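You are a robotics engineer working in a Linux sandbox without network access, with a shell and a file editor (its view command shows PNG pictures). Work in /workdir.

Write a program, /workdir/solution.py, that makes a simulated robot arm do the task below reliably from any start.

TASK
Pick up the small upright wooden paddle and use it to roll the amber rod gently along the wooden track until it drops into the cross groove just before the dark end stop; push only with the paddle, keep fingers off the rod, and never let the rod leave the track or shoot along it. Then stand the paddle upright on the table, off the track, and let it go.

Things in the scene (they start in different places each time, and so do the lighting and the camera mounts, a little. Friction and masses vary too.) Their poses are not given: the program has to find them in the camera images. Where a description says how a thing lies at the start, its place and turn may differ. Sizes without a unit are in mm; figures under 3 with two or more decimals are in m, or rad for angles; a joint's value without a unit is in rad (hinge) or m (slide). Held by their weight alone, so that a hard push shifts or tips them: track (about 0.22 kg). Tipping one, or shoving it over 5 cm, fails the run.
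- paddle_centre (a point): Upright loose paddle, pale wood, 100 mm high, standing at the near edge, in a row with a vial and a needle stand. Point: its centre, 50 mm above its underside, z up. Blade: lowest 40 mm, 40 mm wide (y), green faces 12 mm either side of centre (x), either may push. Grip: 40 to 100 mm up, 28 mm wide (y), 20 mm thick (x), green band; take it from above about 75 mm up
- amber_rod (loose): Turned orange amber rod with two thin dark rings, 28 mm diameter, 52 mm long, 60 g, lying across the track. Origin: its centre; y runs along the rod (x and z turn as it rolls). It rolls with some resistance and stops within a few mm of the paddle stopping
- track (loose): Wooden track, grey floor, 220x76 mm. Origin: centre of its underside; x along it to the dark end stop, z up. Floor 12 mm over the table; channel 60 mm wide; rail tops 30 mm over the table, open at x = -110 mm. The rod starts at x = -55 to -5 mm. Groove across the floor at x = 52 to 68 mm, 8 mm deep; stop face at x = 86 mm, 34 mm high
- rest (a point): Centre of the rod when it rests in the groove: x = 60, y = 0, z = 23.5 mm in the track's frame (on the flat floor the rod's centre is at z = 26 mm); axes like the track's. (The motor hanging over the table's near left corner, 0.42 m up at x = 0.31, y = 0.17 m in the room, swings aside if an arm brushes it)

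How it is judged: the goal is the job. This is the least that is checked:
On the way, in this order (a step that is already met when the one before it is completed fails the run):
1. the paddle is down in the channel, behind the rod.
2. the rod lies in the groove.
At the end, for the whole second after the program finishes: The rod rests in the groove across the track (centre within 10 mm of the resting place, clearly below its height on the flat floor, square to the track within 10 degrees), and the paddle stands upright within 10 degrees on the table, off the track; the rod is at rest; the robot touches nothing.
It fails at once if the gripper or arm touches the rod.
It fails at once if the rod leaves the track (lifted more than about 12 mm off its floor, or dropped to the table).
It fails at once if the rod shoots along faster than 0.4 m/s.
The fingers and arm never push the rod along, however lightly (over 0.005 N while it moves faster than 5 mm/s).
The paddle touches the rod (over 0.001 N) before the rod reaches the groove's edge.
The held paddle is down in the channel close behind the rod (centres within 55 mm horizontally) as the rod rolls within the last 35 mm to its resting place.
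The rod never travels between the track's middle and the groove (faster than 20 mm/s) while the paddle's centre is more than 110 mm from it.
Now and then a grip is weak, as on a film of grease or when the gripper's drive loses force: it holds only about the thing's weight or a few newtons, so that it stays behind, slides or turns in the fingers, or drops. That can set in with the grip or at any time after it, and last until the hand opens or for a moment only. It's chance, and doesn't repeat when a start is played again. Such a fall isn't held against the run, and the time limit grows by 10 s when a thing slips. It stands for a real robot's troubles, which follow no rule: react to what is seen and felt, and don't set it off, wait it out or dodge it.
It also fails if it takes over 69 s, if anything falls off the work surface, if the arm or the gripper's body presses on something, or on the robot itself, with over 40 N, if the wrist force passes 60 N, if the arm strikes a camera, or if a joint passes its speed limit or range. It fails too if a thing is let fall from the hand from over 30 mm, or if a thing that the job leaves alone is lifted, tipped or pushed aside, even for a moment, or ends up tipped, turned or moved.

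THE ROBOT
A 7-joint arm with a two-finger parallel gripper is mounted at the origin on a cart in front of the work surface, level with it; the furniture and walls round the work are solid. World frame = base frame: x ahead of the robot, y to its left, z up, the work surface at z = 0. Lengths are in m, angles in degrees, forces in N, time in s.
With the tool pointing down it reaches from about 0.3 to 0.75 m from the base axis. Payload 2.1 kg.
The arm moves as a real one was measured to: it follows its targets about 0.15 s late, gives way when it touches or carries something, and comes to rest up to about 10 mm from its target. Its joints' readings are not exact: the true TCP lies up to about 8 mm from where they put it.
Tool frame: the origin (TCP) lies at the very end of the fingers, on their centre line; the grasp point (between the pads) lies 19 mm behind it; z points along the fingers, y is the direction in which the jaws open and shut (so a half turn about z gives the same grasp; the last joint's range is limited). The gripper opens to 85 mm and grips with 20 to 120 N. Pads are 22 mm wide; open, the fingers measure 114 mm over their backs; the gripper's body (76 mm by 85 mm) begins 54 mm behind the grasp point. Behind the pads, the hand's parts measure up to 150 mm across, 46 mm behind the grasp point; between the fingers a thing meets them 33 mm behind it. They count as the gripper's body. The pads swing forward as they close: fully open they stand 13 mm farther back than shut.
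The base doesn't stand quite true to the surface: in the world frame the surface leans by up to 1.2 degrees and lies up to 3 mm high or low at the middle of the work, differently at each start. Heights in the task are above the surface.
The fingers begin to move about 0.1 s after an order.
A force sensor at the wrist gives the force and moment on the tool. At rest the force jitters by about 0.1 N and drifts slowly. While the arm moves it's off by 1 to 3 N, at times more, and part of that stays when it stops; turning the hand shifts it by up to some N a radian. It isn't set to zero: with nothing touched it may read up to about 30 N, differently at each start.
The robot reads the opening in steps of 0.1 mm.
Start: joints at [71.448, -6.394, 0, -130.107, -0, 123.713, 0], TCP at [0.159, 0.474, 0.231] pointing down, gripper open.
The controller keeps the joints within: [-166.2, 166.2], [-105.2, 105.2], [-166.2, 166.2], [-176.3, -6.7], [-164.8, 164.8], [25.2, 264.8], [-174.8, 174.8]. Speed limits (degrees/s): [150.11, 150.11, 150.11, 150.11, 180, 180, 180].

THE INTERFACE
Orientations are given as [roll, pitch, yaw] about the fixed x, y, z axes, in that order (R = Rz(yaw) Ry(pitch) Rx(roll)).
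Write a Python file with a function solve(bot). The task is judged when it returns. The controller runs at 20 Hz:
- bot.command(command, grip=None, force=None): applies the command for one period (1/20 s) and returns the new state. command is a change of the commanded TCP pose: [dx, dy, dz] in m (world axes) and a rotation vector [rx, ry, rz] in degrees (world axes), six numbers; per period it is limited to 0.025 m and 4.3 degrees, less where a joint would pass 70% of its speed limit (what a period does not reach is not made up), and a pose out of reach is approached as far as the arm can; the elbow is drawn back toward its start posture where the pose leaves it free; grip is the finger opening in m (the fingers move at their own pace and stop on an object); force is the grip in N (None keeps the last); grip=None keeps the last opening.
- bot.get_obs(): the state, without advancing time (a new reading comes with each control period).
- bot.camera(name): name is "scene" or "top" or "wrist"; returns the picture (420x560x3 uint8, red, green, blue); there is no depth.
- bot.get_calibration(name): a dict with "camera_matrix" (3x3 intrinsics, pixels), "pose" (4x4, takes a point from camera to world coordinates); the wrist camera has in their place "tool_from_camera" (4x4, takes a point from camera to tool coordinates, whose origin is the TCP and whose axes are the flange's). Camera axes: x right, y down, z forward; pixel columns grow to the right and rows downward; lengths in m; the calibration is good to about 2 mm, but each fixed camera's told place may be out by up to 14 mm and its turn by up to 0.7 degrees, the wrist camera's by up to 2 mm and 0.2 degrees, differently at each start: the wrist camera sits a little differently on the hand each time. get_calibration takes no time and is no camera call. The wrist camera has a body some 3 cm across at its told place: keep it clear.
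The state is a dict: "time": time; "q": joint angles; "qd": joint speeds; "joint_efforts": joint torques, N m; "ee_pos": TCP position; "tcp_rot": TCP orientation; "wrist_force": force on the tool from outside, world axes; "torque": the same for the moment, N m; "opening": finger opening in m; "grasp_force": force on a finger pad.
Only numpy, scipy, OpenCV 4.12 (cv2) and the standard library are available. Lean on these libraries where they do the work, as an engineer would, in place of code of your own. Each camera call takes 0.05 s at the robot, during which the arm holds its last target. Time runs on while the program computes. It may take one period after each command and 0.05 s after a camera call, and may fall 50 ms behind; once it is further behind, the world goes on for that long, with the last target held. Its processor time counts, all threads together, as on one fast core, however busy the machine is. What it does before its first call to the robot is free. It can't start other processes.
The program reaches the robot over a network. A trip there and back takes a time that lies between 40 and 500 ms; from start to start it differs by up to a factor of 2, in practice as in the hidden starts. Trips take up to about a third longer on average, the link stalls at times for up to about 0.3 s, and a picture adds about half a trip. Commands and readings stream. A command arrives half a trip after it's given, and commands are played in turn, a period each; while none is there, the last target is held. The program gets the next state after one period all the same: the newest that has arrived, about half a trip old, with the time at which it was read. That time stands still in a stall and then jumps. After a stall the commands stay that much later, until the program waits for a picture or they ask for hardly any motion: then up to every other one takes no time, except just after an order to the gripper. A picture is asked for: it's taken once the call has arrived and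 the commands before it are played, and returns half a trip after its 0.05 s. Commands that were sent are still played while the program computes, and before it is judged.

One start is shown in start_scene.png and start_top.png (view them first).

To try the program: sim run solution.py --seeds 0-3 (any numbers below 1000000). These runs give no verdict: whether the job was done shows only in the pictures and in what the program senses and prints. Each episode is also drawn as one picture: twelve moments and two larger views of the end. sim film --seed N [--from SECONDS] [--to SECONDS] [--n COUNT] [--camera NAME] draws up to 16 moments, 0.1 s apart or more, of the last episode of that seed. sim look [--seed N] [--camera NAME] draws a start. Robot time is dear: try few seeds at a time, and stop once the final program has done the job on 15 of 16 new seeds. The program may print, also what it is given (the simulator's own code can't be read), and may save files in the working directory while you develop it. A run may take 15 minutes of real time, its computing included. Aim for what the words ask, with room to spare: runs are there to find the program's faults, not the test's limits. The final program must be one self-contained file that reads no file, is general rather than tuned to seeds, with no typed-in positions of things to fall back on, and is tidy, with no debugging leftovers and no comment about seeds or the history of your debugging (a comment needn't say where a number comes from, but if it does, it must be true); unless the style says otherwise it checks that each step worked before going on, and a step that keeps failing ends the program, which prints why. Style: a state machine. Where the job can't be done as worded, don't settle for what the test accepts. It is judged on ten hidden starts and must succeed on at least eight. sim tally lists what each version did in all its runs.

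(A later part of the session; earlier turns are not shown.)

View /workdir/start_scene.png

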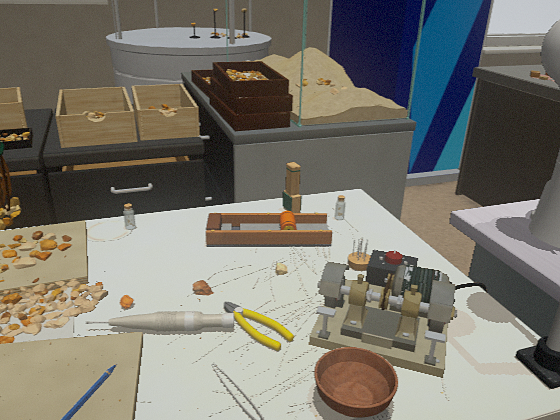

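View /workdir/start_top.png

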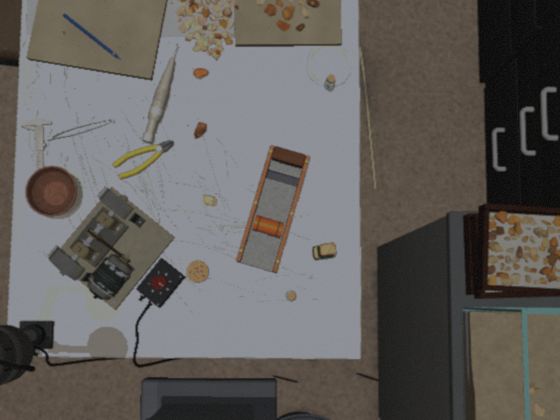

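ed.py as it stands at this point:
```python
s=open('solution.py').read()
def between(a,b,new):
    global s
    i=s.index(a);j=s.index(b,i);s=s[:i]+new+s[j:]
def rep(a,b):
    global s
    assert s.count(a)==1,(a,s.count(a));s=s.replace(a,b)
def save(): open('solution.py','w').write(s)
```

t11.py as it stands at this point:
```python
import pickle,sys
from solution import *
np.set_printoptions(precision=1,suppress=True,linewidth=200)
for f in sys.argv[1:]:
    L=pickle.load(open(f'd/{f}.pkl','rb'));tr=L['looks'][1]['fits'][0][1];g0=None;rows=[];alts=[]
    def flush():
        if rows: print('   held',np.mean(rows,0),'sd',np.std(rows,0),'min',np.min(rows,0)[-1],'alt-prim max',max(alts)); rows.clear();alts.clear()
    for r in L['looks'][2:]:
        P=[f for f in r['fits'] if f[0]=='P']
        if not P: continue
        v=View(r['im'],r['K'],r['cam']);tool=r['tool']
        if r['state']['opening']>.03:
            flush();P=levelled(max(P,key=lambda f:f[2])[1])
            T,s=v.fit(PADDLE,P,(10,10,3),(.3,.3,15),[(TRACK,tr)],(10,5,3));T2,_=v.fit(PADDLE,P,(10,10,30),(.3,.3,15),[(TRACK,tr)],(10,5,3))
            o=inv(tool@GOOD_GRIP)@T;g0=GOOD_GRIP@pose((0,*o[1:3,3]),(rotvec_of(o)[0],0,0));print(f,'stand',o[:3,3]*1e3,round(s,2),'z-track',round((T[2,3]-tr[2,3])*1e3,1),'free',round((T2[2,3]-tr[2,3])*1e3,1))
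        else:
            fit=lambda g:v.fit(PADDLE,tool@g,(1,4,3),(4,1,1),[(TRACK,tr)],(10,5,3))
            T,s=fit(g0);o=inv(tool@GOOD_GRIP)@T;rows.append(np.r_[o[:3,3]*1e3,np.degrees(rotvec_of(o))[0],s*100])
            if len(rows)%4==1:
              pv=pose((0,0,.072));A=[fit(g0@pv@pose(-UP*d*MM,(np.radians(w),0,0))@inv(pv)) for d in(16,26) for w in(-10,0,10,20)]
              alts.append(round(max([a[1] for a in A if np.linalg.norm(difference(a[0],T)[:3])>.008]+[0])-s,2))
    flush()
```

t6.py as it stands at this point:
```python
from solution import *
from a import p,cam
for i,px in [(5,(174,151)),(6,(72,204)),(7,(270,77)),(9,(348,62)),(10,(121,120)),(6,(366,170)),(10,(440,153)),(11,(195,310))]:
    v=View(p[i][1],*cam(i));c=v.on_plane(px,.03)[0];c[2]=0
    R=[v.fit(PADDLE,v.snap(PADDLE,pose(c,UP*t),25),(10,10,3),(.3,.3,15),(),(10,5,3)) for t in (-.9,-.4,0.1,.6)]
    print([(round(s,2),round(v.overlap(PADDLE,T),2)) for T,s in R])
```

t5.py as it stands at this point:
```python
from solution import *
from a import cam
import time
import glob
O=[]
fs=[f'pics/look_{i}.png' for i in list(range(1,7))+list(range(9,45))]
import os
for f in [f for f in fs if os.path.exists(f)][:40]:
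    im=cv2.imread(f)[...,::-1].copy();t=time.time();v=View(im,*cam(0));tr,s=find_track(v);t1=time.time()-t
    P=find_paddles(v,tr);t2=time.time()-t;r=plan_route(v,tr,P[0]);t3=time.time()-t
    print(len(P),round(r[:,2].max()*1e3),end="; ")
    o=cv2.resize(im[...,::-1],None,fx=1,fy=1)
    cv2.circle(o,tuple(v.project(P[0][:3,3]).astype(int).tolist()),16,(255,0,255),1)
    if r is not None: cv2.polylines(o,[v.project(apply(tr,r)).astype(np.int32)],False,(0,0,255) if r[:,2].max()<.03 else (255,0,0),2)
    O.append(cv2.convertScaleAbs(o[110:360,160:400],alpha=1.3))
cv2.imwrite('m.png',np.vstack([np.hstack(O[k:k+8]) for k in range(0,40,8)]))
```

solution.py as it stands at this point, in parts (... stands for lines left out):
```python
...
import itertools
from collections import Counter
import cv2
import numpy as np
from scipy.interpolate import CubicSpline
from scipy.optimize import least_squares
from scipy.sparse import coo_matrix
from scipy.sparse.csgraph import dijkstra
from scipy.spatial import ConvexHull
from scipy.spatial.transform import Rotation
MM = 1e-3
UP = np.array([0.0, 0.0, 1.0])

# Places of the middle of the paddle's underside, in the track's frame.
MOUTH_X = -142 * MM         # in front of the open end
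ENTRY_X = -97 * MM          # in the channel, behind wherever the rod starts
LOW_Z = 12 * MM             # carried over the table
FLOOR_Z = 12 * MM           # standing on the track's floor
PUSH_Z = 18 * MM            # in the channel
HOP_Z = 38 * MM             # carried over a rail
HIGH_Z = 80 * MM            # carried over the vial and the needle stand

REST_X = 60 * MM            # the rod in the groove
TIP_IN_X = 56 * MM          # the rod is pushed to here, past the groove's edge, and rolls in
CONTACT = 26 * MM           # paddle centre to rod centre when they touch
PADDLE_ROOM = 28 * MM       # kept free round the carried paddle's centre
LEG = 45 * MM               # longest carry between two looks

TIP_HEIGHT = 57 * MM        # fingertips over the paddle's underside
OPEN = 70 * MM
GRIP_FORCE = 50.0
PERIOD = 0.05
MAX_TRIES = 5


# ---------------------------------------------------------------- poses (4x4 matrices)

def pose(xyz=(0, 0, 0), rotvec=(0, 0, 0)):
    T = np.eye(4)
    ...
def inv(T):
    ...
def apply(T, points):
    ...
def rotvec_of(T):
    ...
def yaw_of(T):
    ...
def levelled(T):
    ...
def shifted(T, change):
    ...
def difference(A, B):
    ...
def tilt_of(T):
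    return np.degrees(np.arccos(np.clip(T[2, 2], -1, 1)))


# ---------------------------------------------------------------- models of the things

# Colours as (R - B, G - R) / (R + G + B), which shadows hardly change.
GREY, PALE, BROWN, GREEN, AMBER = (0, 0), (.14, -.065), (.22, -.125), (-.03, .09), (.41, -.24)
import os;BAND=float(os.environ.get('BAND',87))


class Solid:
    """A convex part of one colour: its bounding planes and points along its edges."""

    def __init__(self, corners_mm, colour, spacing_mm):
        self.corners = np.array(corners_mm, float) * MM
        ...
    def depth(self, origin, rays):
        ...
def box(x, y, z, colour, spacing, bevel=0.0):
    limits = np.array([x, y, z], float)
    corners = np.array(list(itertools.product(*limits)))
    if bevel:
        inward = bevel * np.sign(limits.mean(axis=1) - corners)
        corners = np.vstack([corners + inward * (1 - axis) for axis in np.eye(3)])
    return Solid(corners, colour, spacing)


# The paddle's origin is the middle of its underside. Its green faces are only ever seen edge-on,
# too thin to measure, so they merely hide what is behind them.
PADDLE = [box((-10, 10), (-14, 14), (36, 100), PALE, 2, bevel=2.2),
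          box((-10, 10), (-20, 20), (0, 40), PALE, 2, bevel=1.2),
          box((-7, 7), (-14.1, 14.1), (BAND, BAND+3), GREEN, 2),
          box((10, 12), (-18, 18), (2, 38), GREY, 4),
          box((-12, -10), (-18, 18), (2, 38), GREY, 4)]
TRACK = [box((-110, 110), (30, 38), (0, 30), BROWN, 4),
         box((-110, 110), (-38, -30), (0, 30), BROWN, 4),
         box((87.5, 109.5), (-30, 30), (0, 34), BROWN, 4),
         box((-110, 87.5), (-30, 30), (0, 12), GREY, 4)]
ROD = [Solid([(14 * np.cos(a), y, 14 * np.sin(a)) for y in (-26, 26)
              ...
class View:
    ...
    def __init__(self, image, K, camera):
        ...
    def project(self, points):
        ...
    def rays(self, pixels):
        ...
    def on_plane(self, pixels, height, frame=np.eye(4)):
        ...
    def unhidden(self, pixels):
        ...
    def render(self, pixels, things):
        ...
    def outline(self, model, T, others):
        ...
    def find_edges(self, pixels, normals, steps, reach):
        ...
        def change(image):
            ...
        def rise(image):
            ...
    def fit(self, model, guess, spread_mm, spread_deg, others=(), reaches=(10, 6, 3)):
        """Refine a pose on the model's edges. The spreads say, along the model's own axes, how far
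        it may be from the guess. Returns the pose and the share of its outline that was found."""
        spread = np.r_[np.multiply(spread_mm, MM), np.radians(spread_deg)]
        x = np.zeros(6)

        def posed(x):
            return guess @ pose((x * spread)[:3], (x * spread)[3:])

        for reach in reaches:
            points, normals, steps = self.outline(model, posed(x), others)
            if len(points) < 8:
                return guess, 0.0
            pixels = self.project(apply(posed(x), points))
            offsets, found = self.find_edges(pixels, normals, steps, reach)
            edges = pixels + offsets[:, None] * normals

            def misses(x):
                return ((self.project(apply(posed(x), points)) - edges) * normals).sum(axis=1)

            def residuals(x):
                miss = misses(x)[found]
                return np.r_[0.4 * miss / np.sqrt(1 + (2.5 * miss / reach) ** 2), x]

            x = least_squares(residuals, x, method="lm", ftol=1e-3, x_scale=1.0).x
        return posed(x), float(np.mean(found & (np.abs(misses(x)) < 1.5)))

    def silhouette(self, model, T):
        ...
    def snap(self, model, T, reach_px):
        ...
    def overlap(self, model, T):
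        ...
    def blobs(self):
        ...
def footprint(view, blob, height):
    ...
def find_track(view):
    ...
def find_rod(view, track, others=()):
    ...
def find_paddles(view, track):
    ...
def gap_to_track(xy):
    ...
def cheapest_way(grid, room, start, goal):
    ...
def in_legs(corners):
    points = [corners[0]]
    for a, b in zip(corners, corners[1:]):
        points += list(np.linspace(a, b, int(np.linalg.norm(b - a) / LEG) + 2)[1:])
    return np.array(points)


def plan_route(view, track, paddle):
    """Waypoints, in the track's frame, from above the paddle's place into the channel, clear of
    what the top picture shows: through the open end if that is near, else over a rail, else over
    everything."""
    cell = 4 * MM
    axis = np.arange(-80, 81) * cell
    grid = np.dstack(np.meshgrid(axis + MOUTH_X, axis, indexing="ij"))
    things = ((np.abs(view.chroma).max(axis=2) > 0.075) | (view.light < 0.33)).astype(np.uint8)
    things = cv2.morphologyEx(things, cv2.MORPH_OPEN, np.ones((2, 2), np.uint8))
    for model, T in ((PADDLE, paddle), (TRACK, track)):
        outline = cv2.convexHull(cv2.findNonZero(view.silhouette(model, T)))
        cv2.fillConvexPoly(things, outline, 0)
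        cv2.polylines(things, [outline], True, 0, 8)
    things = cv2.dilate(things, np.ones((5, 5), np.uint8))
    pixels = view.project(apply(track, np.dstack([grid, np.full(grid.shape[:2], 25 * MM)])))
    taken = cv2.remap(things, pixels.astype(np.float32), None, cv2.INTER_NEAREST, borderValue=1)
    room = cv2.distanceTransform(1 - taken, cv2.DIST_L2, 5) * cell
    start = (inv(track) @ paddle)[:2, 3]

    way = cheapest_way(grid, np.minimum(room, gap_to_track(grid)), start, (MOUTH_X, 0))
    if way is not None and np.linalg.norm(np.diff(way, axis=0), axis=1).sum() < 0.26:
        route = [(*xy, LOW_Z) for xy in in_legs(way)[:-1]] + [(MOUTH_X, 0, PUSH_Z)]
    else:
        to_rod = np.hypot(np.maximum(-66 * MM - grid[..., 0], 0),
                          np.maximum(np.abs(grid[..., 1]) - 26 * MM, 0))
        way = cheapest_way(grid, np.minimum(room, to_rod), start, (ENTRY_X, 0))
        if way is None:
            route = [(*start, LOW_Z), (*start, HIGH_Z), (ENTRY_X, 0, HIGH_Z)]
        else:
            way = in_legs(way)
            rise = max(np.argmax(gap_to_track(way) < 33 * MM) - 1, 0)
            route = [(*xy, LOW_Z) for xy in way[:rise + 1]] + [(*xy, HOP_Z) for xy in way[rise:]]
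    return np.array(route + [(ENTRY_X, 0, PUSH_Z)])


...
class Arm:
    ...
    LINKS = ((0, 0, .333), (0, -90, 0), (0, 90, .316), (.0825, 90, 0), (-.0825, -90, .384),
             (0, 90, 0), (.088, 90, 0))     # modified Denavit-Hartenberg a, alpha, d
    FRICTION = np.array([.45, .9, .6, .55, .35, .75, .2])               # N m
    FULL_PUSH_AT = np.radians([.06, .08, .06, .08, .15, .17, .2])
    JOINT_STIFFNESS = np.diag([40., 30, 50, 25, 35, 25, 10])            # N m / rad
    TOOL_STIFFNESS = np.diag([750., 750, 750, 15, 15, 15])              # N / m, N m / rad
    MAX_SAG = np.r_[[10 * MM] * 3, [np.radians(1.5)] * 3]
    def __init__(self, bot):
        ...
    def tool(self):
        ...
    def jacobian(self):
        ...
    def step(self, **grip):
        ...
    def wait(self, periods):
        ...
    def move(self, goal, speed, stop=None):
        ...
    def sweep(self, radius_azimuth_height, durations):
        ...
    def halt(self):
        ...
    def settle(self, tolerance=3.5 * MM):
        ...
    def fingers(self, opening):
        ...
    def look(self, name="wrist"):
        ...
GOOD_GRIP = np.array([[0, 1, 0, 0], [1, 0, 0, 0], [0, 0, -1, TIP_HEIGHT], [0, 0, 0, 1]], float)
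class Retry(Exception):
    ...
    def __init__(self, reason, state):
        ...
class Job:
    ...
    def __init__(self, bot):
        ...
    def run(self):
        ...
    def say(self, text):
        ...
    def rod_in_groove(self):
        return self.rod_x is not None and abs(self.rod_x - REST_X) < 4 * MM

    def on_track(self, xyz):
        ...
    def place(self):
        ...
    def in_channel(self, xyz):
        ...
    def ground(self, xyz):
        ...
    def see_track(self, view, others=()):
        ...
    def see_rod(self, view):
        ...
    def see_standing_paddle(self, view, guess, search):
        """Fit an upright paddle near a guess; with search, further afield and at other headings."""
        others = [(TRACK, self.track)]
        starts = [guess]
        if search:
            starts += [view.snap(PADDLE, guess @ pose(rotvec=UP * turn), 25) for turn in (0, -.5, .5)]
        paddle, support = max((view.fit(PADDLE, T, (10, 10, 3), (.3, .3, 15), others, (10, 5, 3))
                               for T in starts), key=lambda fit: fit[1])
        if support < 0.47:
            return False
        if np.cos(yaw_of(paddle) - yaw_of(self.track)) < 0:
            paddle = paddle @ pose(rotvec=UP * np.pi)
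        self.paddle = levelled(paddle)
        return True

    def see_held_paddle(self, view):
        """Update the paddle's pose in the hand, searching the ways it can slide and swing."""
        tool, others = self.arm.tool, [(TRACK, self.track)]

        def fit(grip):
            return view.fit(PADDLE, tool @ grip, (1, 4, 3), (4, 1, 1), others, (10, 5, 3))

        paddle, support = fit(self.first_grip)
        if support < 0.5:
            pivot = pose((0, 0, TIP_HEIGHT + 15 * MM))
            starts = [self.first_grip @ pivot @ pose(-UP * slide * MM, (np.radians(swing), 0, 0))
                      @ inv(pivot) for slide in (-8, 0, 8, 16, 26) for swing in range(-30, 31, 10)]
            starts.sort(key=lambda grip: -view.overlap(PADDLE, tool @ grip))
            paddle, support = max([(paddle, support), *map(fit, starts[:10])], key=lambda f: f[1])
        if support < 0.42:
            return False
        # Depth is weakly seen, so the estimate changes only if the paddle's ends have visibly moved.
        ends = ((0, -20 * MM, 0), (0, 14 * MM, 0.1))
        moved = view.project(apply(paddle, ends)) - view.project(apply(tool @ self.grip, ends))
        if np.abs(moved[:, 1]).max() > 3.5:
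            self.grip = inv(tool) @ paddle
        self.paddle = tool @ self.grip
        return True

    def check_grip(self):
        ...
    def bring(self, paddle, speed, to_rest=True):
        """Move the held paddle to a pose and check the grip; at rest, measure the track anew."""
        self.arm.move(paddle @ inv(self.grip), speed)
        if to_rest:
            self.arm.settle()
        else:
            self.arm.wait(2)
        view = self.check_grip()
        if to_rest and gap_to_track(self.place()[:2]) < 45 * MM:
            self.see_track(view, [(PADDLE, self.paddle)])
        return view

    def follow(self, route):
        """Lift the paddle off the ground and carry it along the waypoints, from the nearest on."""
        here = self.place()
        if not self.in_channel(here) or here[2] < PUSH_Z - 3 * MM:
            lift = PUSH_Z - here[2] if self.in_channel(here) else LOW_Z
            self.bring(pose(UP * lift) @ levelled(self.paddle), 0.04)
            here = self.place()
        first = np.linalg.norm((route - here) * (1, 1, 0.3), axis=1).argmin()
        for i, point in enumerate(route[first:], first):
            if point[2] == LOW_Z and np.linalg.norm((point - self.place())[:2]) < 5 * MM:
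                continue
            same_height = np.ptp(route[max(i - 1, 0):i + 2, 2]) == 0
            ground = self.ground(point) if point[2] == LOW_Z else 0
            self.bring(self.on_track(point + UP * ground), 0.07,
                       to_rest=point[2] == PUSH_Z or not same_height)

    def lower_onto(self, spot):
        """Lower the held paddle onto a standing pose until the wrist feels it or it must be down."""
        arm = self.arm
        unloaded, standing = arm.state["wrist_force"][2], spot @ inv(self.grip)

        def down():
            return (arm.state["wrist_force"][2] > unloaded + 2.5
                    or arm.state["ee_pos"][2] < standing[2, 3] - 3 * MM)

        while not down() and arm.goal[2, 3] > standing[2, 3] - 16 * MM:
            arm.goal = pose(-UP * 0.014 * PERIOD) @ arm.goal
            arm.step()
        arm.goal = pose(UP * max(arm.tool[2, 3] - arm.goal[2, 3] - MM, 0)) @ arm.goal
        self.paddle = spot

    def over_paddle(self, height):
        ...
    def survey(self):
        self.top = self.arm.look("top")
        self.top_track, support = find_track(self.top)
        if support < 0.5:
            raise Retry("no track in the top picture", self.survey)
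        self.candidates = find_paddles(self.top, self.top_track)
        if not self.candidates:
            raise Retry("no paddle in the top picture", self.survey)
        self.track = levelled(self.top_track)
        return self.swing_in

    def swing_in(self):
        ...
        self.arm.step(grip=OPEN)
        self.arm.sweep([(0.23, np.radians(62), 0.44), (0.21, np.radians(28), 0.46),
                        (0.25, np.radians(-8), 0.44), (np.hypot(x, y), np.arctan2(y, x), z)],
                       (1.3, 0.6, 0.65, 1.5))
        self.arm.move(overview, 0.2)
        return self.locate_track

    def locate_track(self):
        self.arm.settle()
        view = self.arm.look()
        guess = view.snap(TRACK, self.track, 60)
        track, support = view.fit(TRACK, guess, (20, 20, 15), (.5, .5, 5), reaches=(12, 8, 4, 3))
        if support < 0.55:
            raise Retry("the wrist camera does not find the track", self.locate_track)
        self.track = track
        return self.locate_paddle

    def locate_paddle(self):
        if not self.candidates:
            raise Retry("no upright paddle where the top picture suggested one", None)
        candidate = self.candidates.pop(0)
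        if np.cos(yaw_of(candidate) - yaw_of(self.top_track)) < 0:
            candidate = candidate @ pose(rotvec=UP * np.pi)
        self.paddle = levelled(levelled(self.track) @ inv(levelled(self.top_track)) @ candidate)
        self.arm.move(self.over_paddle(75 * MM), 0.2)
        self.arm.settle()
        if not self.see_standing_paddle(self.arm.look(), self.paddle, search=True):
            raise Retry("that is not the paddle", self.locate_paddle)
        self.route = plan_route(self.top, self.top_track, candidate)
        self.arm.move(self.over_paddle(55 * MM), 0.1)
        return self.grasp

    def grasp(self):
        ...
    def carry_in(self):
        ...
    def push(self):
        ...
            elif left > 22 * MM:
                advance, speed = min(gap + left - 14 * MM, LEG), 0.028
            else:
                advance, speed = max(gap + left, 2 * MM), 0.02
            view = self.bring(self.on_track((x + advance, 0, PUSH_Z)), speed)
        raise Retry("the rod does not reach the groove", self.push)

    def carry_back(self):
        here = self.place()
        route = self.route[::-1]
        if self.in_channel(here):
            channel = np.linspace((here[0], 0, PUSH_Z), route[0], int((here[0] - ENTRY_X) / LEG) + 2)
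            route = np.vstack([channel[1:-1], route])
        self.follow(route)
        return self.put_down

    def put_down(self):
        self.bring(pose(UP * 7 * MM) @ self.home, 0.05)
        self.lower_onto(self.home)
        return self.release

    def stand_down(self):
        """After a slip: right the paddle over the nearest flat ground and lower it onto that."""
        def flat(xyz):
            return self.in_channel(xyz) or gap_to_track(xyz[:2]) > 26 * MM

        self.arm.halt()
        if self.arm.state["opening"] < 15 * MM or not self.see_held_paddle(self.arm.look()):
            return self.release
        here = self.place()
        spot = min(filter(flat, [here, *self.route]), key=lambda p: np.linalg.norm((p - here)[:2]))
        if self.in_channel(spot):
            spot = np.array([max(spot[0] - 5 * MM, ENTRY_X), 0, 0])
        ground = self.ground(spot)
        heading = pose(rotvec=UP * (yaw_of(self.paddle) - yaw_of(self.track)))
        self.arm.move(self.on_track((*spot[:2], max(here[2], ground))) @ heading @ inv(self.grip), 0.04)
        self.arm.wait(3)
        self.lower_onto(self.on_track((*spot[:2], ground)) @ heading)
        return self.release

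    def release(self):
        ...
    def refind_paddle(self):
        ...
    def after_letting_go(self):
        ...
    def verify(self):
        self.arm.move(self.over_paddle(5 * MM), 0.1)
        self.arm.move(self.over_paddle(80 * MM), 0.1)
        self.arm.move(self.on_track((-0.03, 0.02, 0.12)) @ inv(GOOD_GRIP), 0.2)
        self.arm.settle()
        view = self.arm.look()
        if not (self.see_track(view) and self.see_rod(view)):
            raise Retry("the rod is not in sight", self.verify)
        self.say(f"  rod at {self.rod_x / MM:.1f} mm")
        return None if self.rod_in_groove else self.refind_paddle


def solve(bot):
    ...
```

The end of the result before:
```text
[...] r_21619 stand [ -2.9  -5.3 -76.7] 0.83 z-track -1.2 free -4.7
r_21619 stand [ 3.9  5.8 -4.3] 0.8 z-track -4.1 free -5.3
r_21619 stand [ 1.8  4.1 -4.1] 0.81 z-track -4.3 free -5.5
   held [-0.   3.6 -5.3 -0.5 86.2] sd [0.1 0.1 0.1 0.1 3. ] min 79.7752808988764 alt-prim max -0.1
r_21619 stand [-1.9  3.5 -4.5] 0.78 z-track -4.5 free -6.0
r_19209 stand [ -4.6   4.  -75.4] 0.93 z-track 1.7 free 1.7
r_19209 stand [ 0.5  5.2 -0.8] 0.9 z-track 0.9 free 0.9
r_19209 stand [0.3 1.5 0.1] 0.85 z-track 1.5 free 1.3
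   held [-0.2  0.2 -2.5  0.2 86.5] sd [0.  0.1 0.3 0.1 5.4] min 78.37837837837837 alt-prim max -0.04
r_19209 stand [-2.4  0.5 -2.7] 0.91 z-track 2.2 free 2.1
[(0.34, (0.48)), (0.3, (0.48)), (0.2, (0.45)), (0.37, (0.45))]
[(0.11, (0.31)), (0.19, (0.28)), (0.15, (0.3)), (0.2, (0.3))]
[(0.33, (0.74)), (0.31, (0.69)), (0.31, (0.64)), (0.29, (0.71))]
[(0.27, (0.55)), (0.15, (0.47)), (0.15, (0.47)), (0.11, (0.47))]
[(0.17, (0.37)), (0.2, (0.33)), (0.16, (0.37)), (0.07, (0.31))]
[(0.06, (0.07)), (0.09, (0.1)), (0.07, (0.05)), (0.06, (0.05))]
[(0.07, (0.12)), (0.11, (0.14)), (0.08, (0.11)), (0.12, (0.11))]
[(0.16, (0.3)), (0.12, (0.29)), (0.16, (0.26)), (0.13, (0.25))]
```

```bash
cd /workdir; python3 - <<'E'
from ed import *
rep("\nimport os;BAND=float(os.environ.get('BAND',87))","")
rep("(BAND, BAND+3)","(88.5, 91.5)")
rep("""        return posed(x), float(np.mean(found & (np.abs(misses(x)) < 1.5)))""","""
        # Long sides and short ends count equally: matching sides alone say little about a slide.
        good = found & (np.abs(misses(x)) < 1.5)
        sides = np.abs(normals @ np.linalg.eigh(normals.T @ normals)[1][:, 1]) > 0.7
        return posed(x), float(np.mean([good[group].mean() for group in (sides, ~sides)
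                                        if group.sum() >= 4]))""")
rep("        if support < 0.47:\n","        if support < 0.55:\n")
rep("        if support < 0.5:\n            pivot","        if support < 0.68:\n            pivot")
rep("""            paddle, support = max([(paddle, support), *map(fit, starts[:10])], key=lambda f: f[1])
        if support < 0.42:""","""            other, other_support = max(map(fit, starts[:12]), key=lambda f: f[1])
            if other_support > support + 0.08:
                paddle, support = other, other_support
        if support < 0.5:""")
rep("PUSH_Z = 18 * MM            # in the channel\n","PUSH_Z = 18.5 * MM          # pushing\nPASS_Z = 22 * MM            # going in and out of the channel\n")
rep("[(MOUTH_X, 0, PUSH_Z)]","[(MOUTH_X, 0, PASS_Z)]")
rep("route + [(ENTRY_X, 0, PUSH_Z)]","route + [(ENTRY_X, 0, PASS_Z)]")
rep("HOP_Z = 38 * MM ","HOP_Z = 39 * MM ")
rep("def plan_route(view, track, paddle):","def plan_route(view, track, paddle, start):")
rep("    start = (inv(track) @ paddle)[:2, 3]\n","")
rep("""Waypoints, in the track's frame, from above the paddle's place into the channel, clear of
    what the top picture shows: through the open end if that is near, else over a rail, else over
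    everything.""","""Waypoints, in the track's frame, from above start into the channel, clear of all but the
    track and the paddle in the top picture: through the open end if that is near, else over a rail,
    else over everything.""")
rep("plan_route(self.top, self.top_track, candidate)","plan_route(self.top, self.top_track, candidate, self.place()[:2])")
rep("""        if not self.in_channel(here) or here[2] < PUSH_Z - 3 * MM:
            lift = PUSH_Z - here[2] if self.in_channel(here) else LOW_Z
            self.bring(pose(UP * lift) @ levelled(self.paddle), 0.04)
            here = self.place()
""","""        height = PASS_Z if self.in_channel(here) else self.ground(here) + LOW_Z
        if here[2] < height - 7 * MM:
            self.bring(pose(UP * (height - here[2])) @ levelled(self.paddle), 0.04)
            here = self.place()
""")
rep("to_rest=point[2] == PUSH_Z or not same_height)","to_rest=not same_height or i == len(route) - 1)")
between("    def carry_back(","    def stand_down(",'''    def carry_back(self):
        """Retrace the route to its first waypoint on the table that is well off the track."""
        here = self.place()
        route = self.route[::-1]
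        clear = (route[:, 2] == LOW_Z) & (gap_to_track(route[:, :2]) > 45 * MM)
        if clear.any():
            route = route[:clear.argmax() + 1]
        if self.in_channel(here):
            legs = int(max(here[0] - ENTRY_X, 0) / (1.5 * LEG)) + 1
            route = np.vstack([np.linspace((here[0], 0, PASS_Z), route[0], legs + 1)[1:-1], route])
        self.follow(route)
        return self.put_down

    def put_down(self):
        here = self.place()
        self.lower_onto(self.on_track((*here[:2], self.ground(here))))
        return self.release

''')
rep("standing[2, 3] - 3 * MM)","standing[2, 3] - 5 * MM)")
rep("standing[2, 3] - 16 * MM","standing[2, 3] - 18 * MM")
rep("""    def locate_track(self):
        self.arm.settle()""","""    def locate_track(self):
        self.arm.settle(ROUGHLY)""")
rep("""0.2)
        self.arm.settle()
        if not self.see_standing""","""0.2)
        self.arm.settle(ROUGHLY)
        if not self.see_standing""")
rep("""0.2)
        self.arm.settle()
        view = self.arm.look()
        if not (""","""0.2)
        self.arm.halt()
        view = self.arm.look()
        if not (""")
rep("PERIOD = 0.05\n","ROUGHLY = 10 * MM           # how near the arm must come to a place to look from\nPERIOD = 0.05\n")
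rep("abs(self.rod_x - REST_X) < 4 * MM","abs(self.rod_x - REST_X) < 3 * MM")
rep("self.over_paddle(80 * MM), 0.1)","self.over_paddle(80 * MM), 0.12)")
save()
E
sed -i 's/plan_route(v,tr,P\[0\])/plan_route(v,tr,P[0],(inv(tr)@P[0])[:2,3])/; s/print(len(P),/print(round(s,2),len(P),/' t5.py; python3 t5.py; python3 t11.py s5 r_5209 r_21619 r_19209 | grep -E "held|stand"; python3 t6.py | sed 's/np.float64//g'
cat > t12.py <<'E'
import pickle,sys
from solution import *
for f in sys.argv[1:]:
    L=pickle.load(open(f'd/{f}.pkl','rb'));o=[]
    for r in L['looks'][1:]:
        b={k:T for k,T,s in r['fits']}
        if 'T' in b:
            v=View(r['im'],r['K'],r['cam']);ot=[(PADDLE,b['P'])] if 'P' in b else []
            T,s=v.fit(TRACK,levelled(b['T']),(2,4,3),(.5,.5,2),ot,(10,5,3));R=find_rod(v,T,ot) if 'R' in b else 0
            o.append(f"{s:.2f}"+('' if 'R' not in b else ' None' if R is None else f"({R[0,3]*1e3:.0f},{np.degrees(yaw_of(R)):.0f})"))
    print(*o)
E
python3 t12.py s5 r_5209 r_21619 r_19209
```

View /workdir/m.png

```text
0.98 4 22; 0.96 4 22; 0.9 3 22; 0.98 4 22; 0.97 4 22; 0.89 4 39; 0.99 2 22; 0.97 4 22; 0.99 3 22; 0.91 3 22; 0.9 4 22; 0.97 4 22; 0.9 2 39; 0.96 4 22; 0.97 3 22; 0.96 5 22; 0.98 3 39; 0.98 3 22; 0.91 4 22; 0.93 2 39; 0.97 5 22; 0.89 3 39; 0.89 2 22; 0.86 4 22; 1.0 3 22; 0.71 2 22; 0.93 4 22; 0.89 5 22; 0.98 3 39; 0.95 3 39; 0.95 3 39; 0.92 4 22; 0.98 3 39; 0.98 3 39; 0.96 4 39; 0.96 2 22; 0.99 4 22; 0.97 3 22; 0.99 4 39; 0.99 3 39; s5 stand [ -2.1  -5.3 -76.9] 0.95 z-track -1.8 free -4.3
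s5 stand [ 3.9  3.7 -2.7] 0.83 z-track -1.8 free -1.9
s5 stand [ 1.4 -2.1 -2. ] 0.81 z-track -1.3 free -1.5
   held [-0.4 -2.9 -1.2 -0.4 93.2] sd [0.  0.3 0.4 0.2 2.5] min 86.50641025641026 alt-prim max -0.43
s5 stand [-5.3 -0.8 -4.7] 0.85 z-track -1.0 free -1.2
r_5209 stand [  4.2   0.1 -76.8] 0.85 z-track -1.8 free -3.6
r_5209 stand [-1.1  6.3  0.7] 0.96 z-track -0.7 free -1.0
r_5209 stand [-1.1  1.6 -0.4] 0.95 z-track -0.8 free -1.0
   held [-0.3  1.5  0.7  0.7 91. ] sd [0.  0.  0.  0.  1.1] min 89.58333333333334 alt-prim max -0.43
r_5209 stand [ -4.3   0.6 -24.1] 0.77 z-track -2.6 free -3.7
r_5209 stand [ 2.1  3.5 -1.1] 0.92 z-track -1.2 free -1.3
r_5209 stand [ 1.7 -0.2 -0.7] 0.94 z-track -1.2 free -1.4
   held [-0.7  0.3 -2.1  1.5 93.6] sd [0.1 0.  0.1 0.  2.6] min 87.5 alt-prim max -0.31
r_5209 stand [-2.2  0.6 -4.6] 0.96 z-track -1.1 free -1.3
r_21619 stand [ -2.9  -5.3 -76.7] 0.81 z-track -1.2 free -4.8
r_21619 stand [ 3.9  6.  -4.5] 0.84 z-track -4.2 free -5.7
r_21619 stand [ 1.9  4.3 -4.3] 0.86 z-track -4.5 free -6.0
   held [-0.   3.7 -5.8 -0.8 89.6] sd [0.1 0.1 0.1 0.1 3. ] min 82.25 alt-prim max -0.2
r_21619 stand [-1.9  3.9 -4.7] 0.85 z-track -4.8 free -6.4
r_19209 stand [ -4.6   4.1 -75.5] 0.94 z-track 1.6 free 1.6
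r_19209 stand [ 0.4  5.3 -0.7] 0.94 z-track 0.9 free 0.9
r_19209 stand [0.3 1.6 0.3] 0.89 z-track 1.7 free 1.5
   held [-0.2  0.2 -2.8 -0.  89.1] sd [0.  0.1 0.3 0.1 4. ] min 83.52713178294574 alt-prim max -0.15
r_19209 stand [-2.4  0.7 -2.8] 0.92 z-track 2.1 free 1.9
[(0.34, (0.48)), (0.21, (0.48)), (0.26, (0.45)), (0.34, (0.45))]
[(0.1, (0.31)), (0.13, (0.28)), (0.14, (0.3)), (0.1, (0.31))]
[(0.31, (0.74)), (0.31, (0.69)), (0.31, (0.64)), (0.28, (0.71))]
[(0.23, (0.55)), (0.26, (0.41)), (0.15, (0.47)), (0.07, (0.47))]
[(0.13, (0.35)), (0.13, (0.33)), (0.14, (0.37)), (0.1, (0.31))]
[(0.06, (0.07)), (0.1, (0.1)), (0.06, (0.06)), (0.06, (0.05))]
[(0.04, (0.12)), (0.07, (0.14)), (0.05, (0.11)), (0.08, (0.1))]
[(0.11, (0.3)), (0.13, (0.29)), (0.16, (0.26)), (0.17, (0.25))]
0.84 0.62 0.40 0.47(-51,-1) 0.62(-56,-1) 0.71(-10,-1) 0.77(36,-1) 0.77(60,-1) 0.74 0.50 0.56 0.44 0.85(60,-0)
0.96 0.66 0.63 0.64(-9,-0) 0.91(-11,-0) 0.90(35,-0) 0.89(60,-0) 0.89 0.87 0.63 0.53 0.65 0.94(60,-0)
0.97 0.85 0.51 0.50 0.52(-43,-1) 0.72(-46,-0) 0.85(-3,-0) 0.86(44,-0) 0.81(59,-1) 0.87 0.75 0.49 0.46 0.77 1.00(59,-1)
0.94 0.52 0.63 0.61(-42,-0) 0.71(-45,-0) 0.88(-0,0) 0.88(46,0) 0.88(60,0) 0.88 0.57 0.64 0.57 0.98(60,0)
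```

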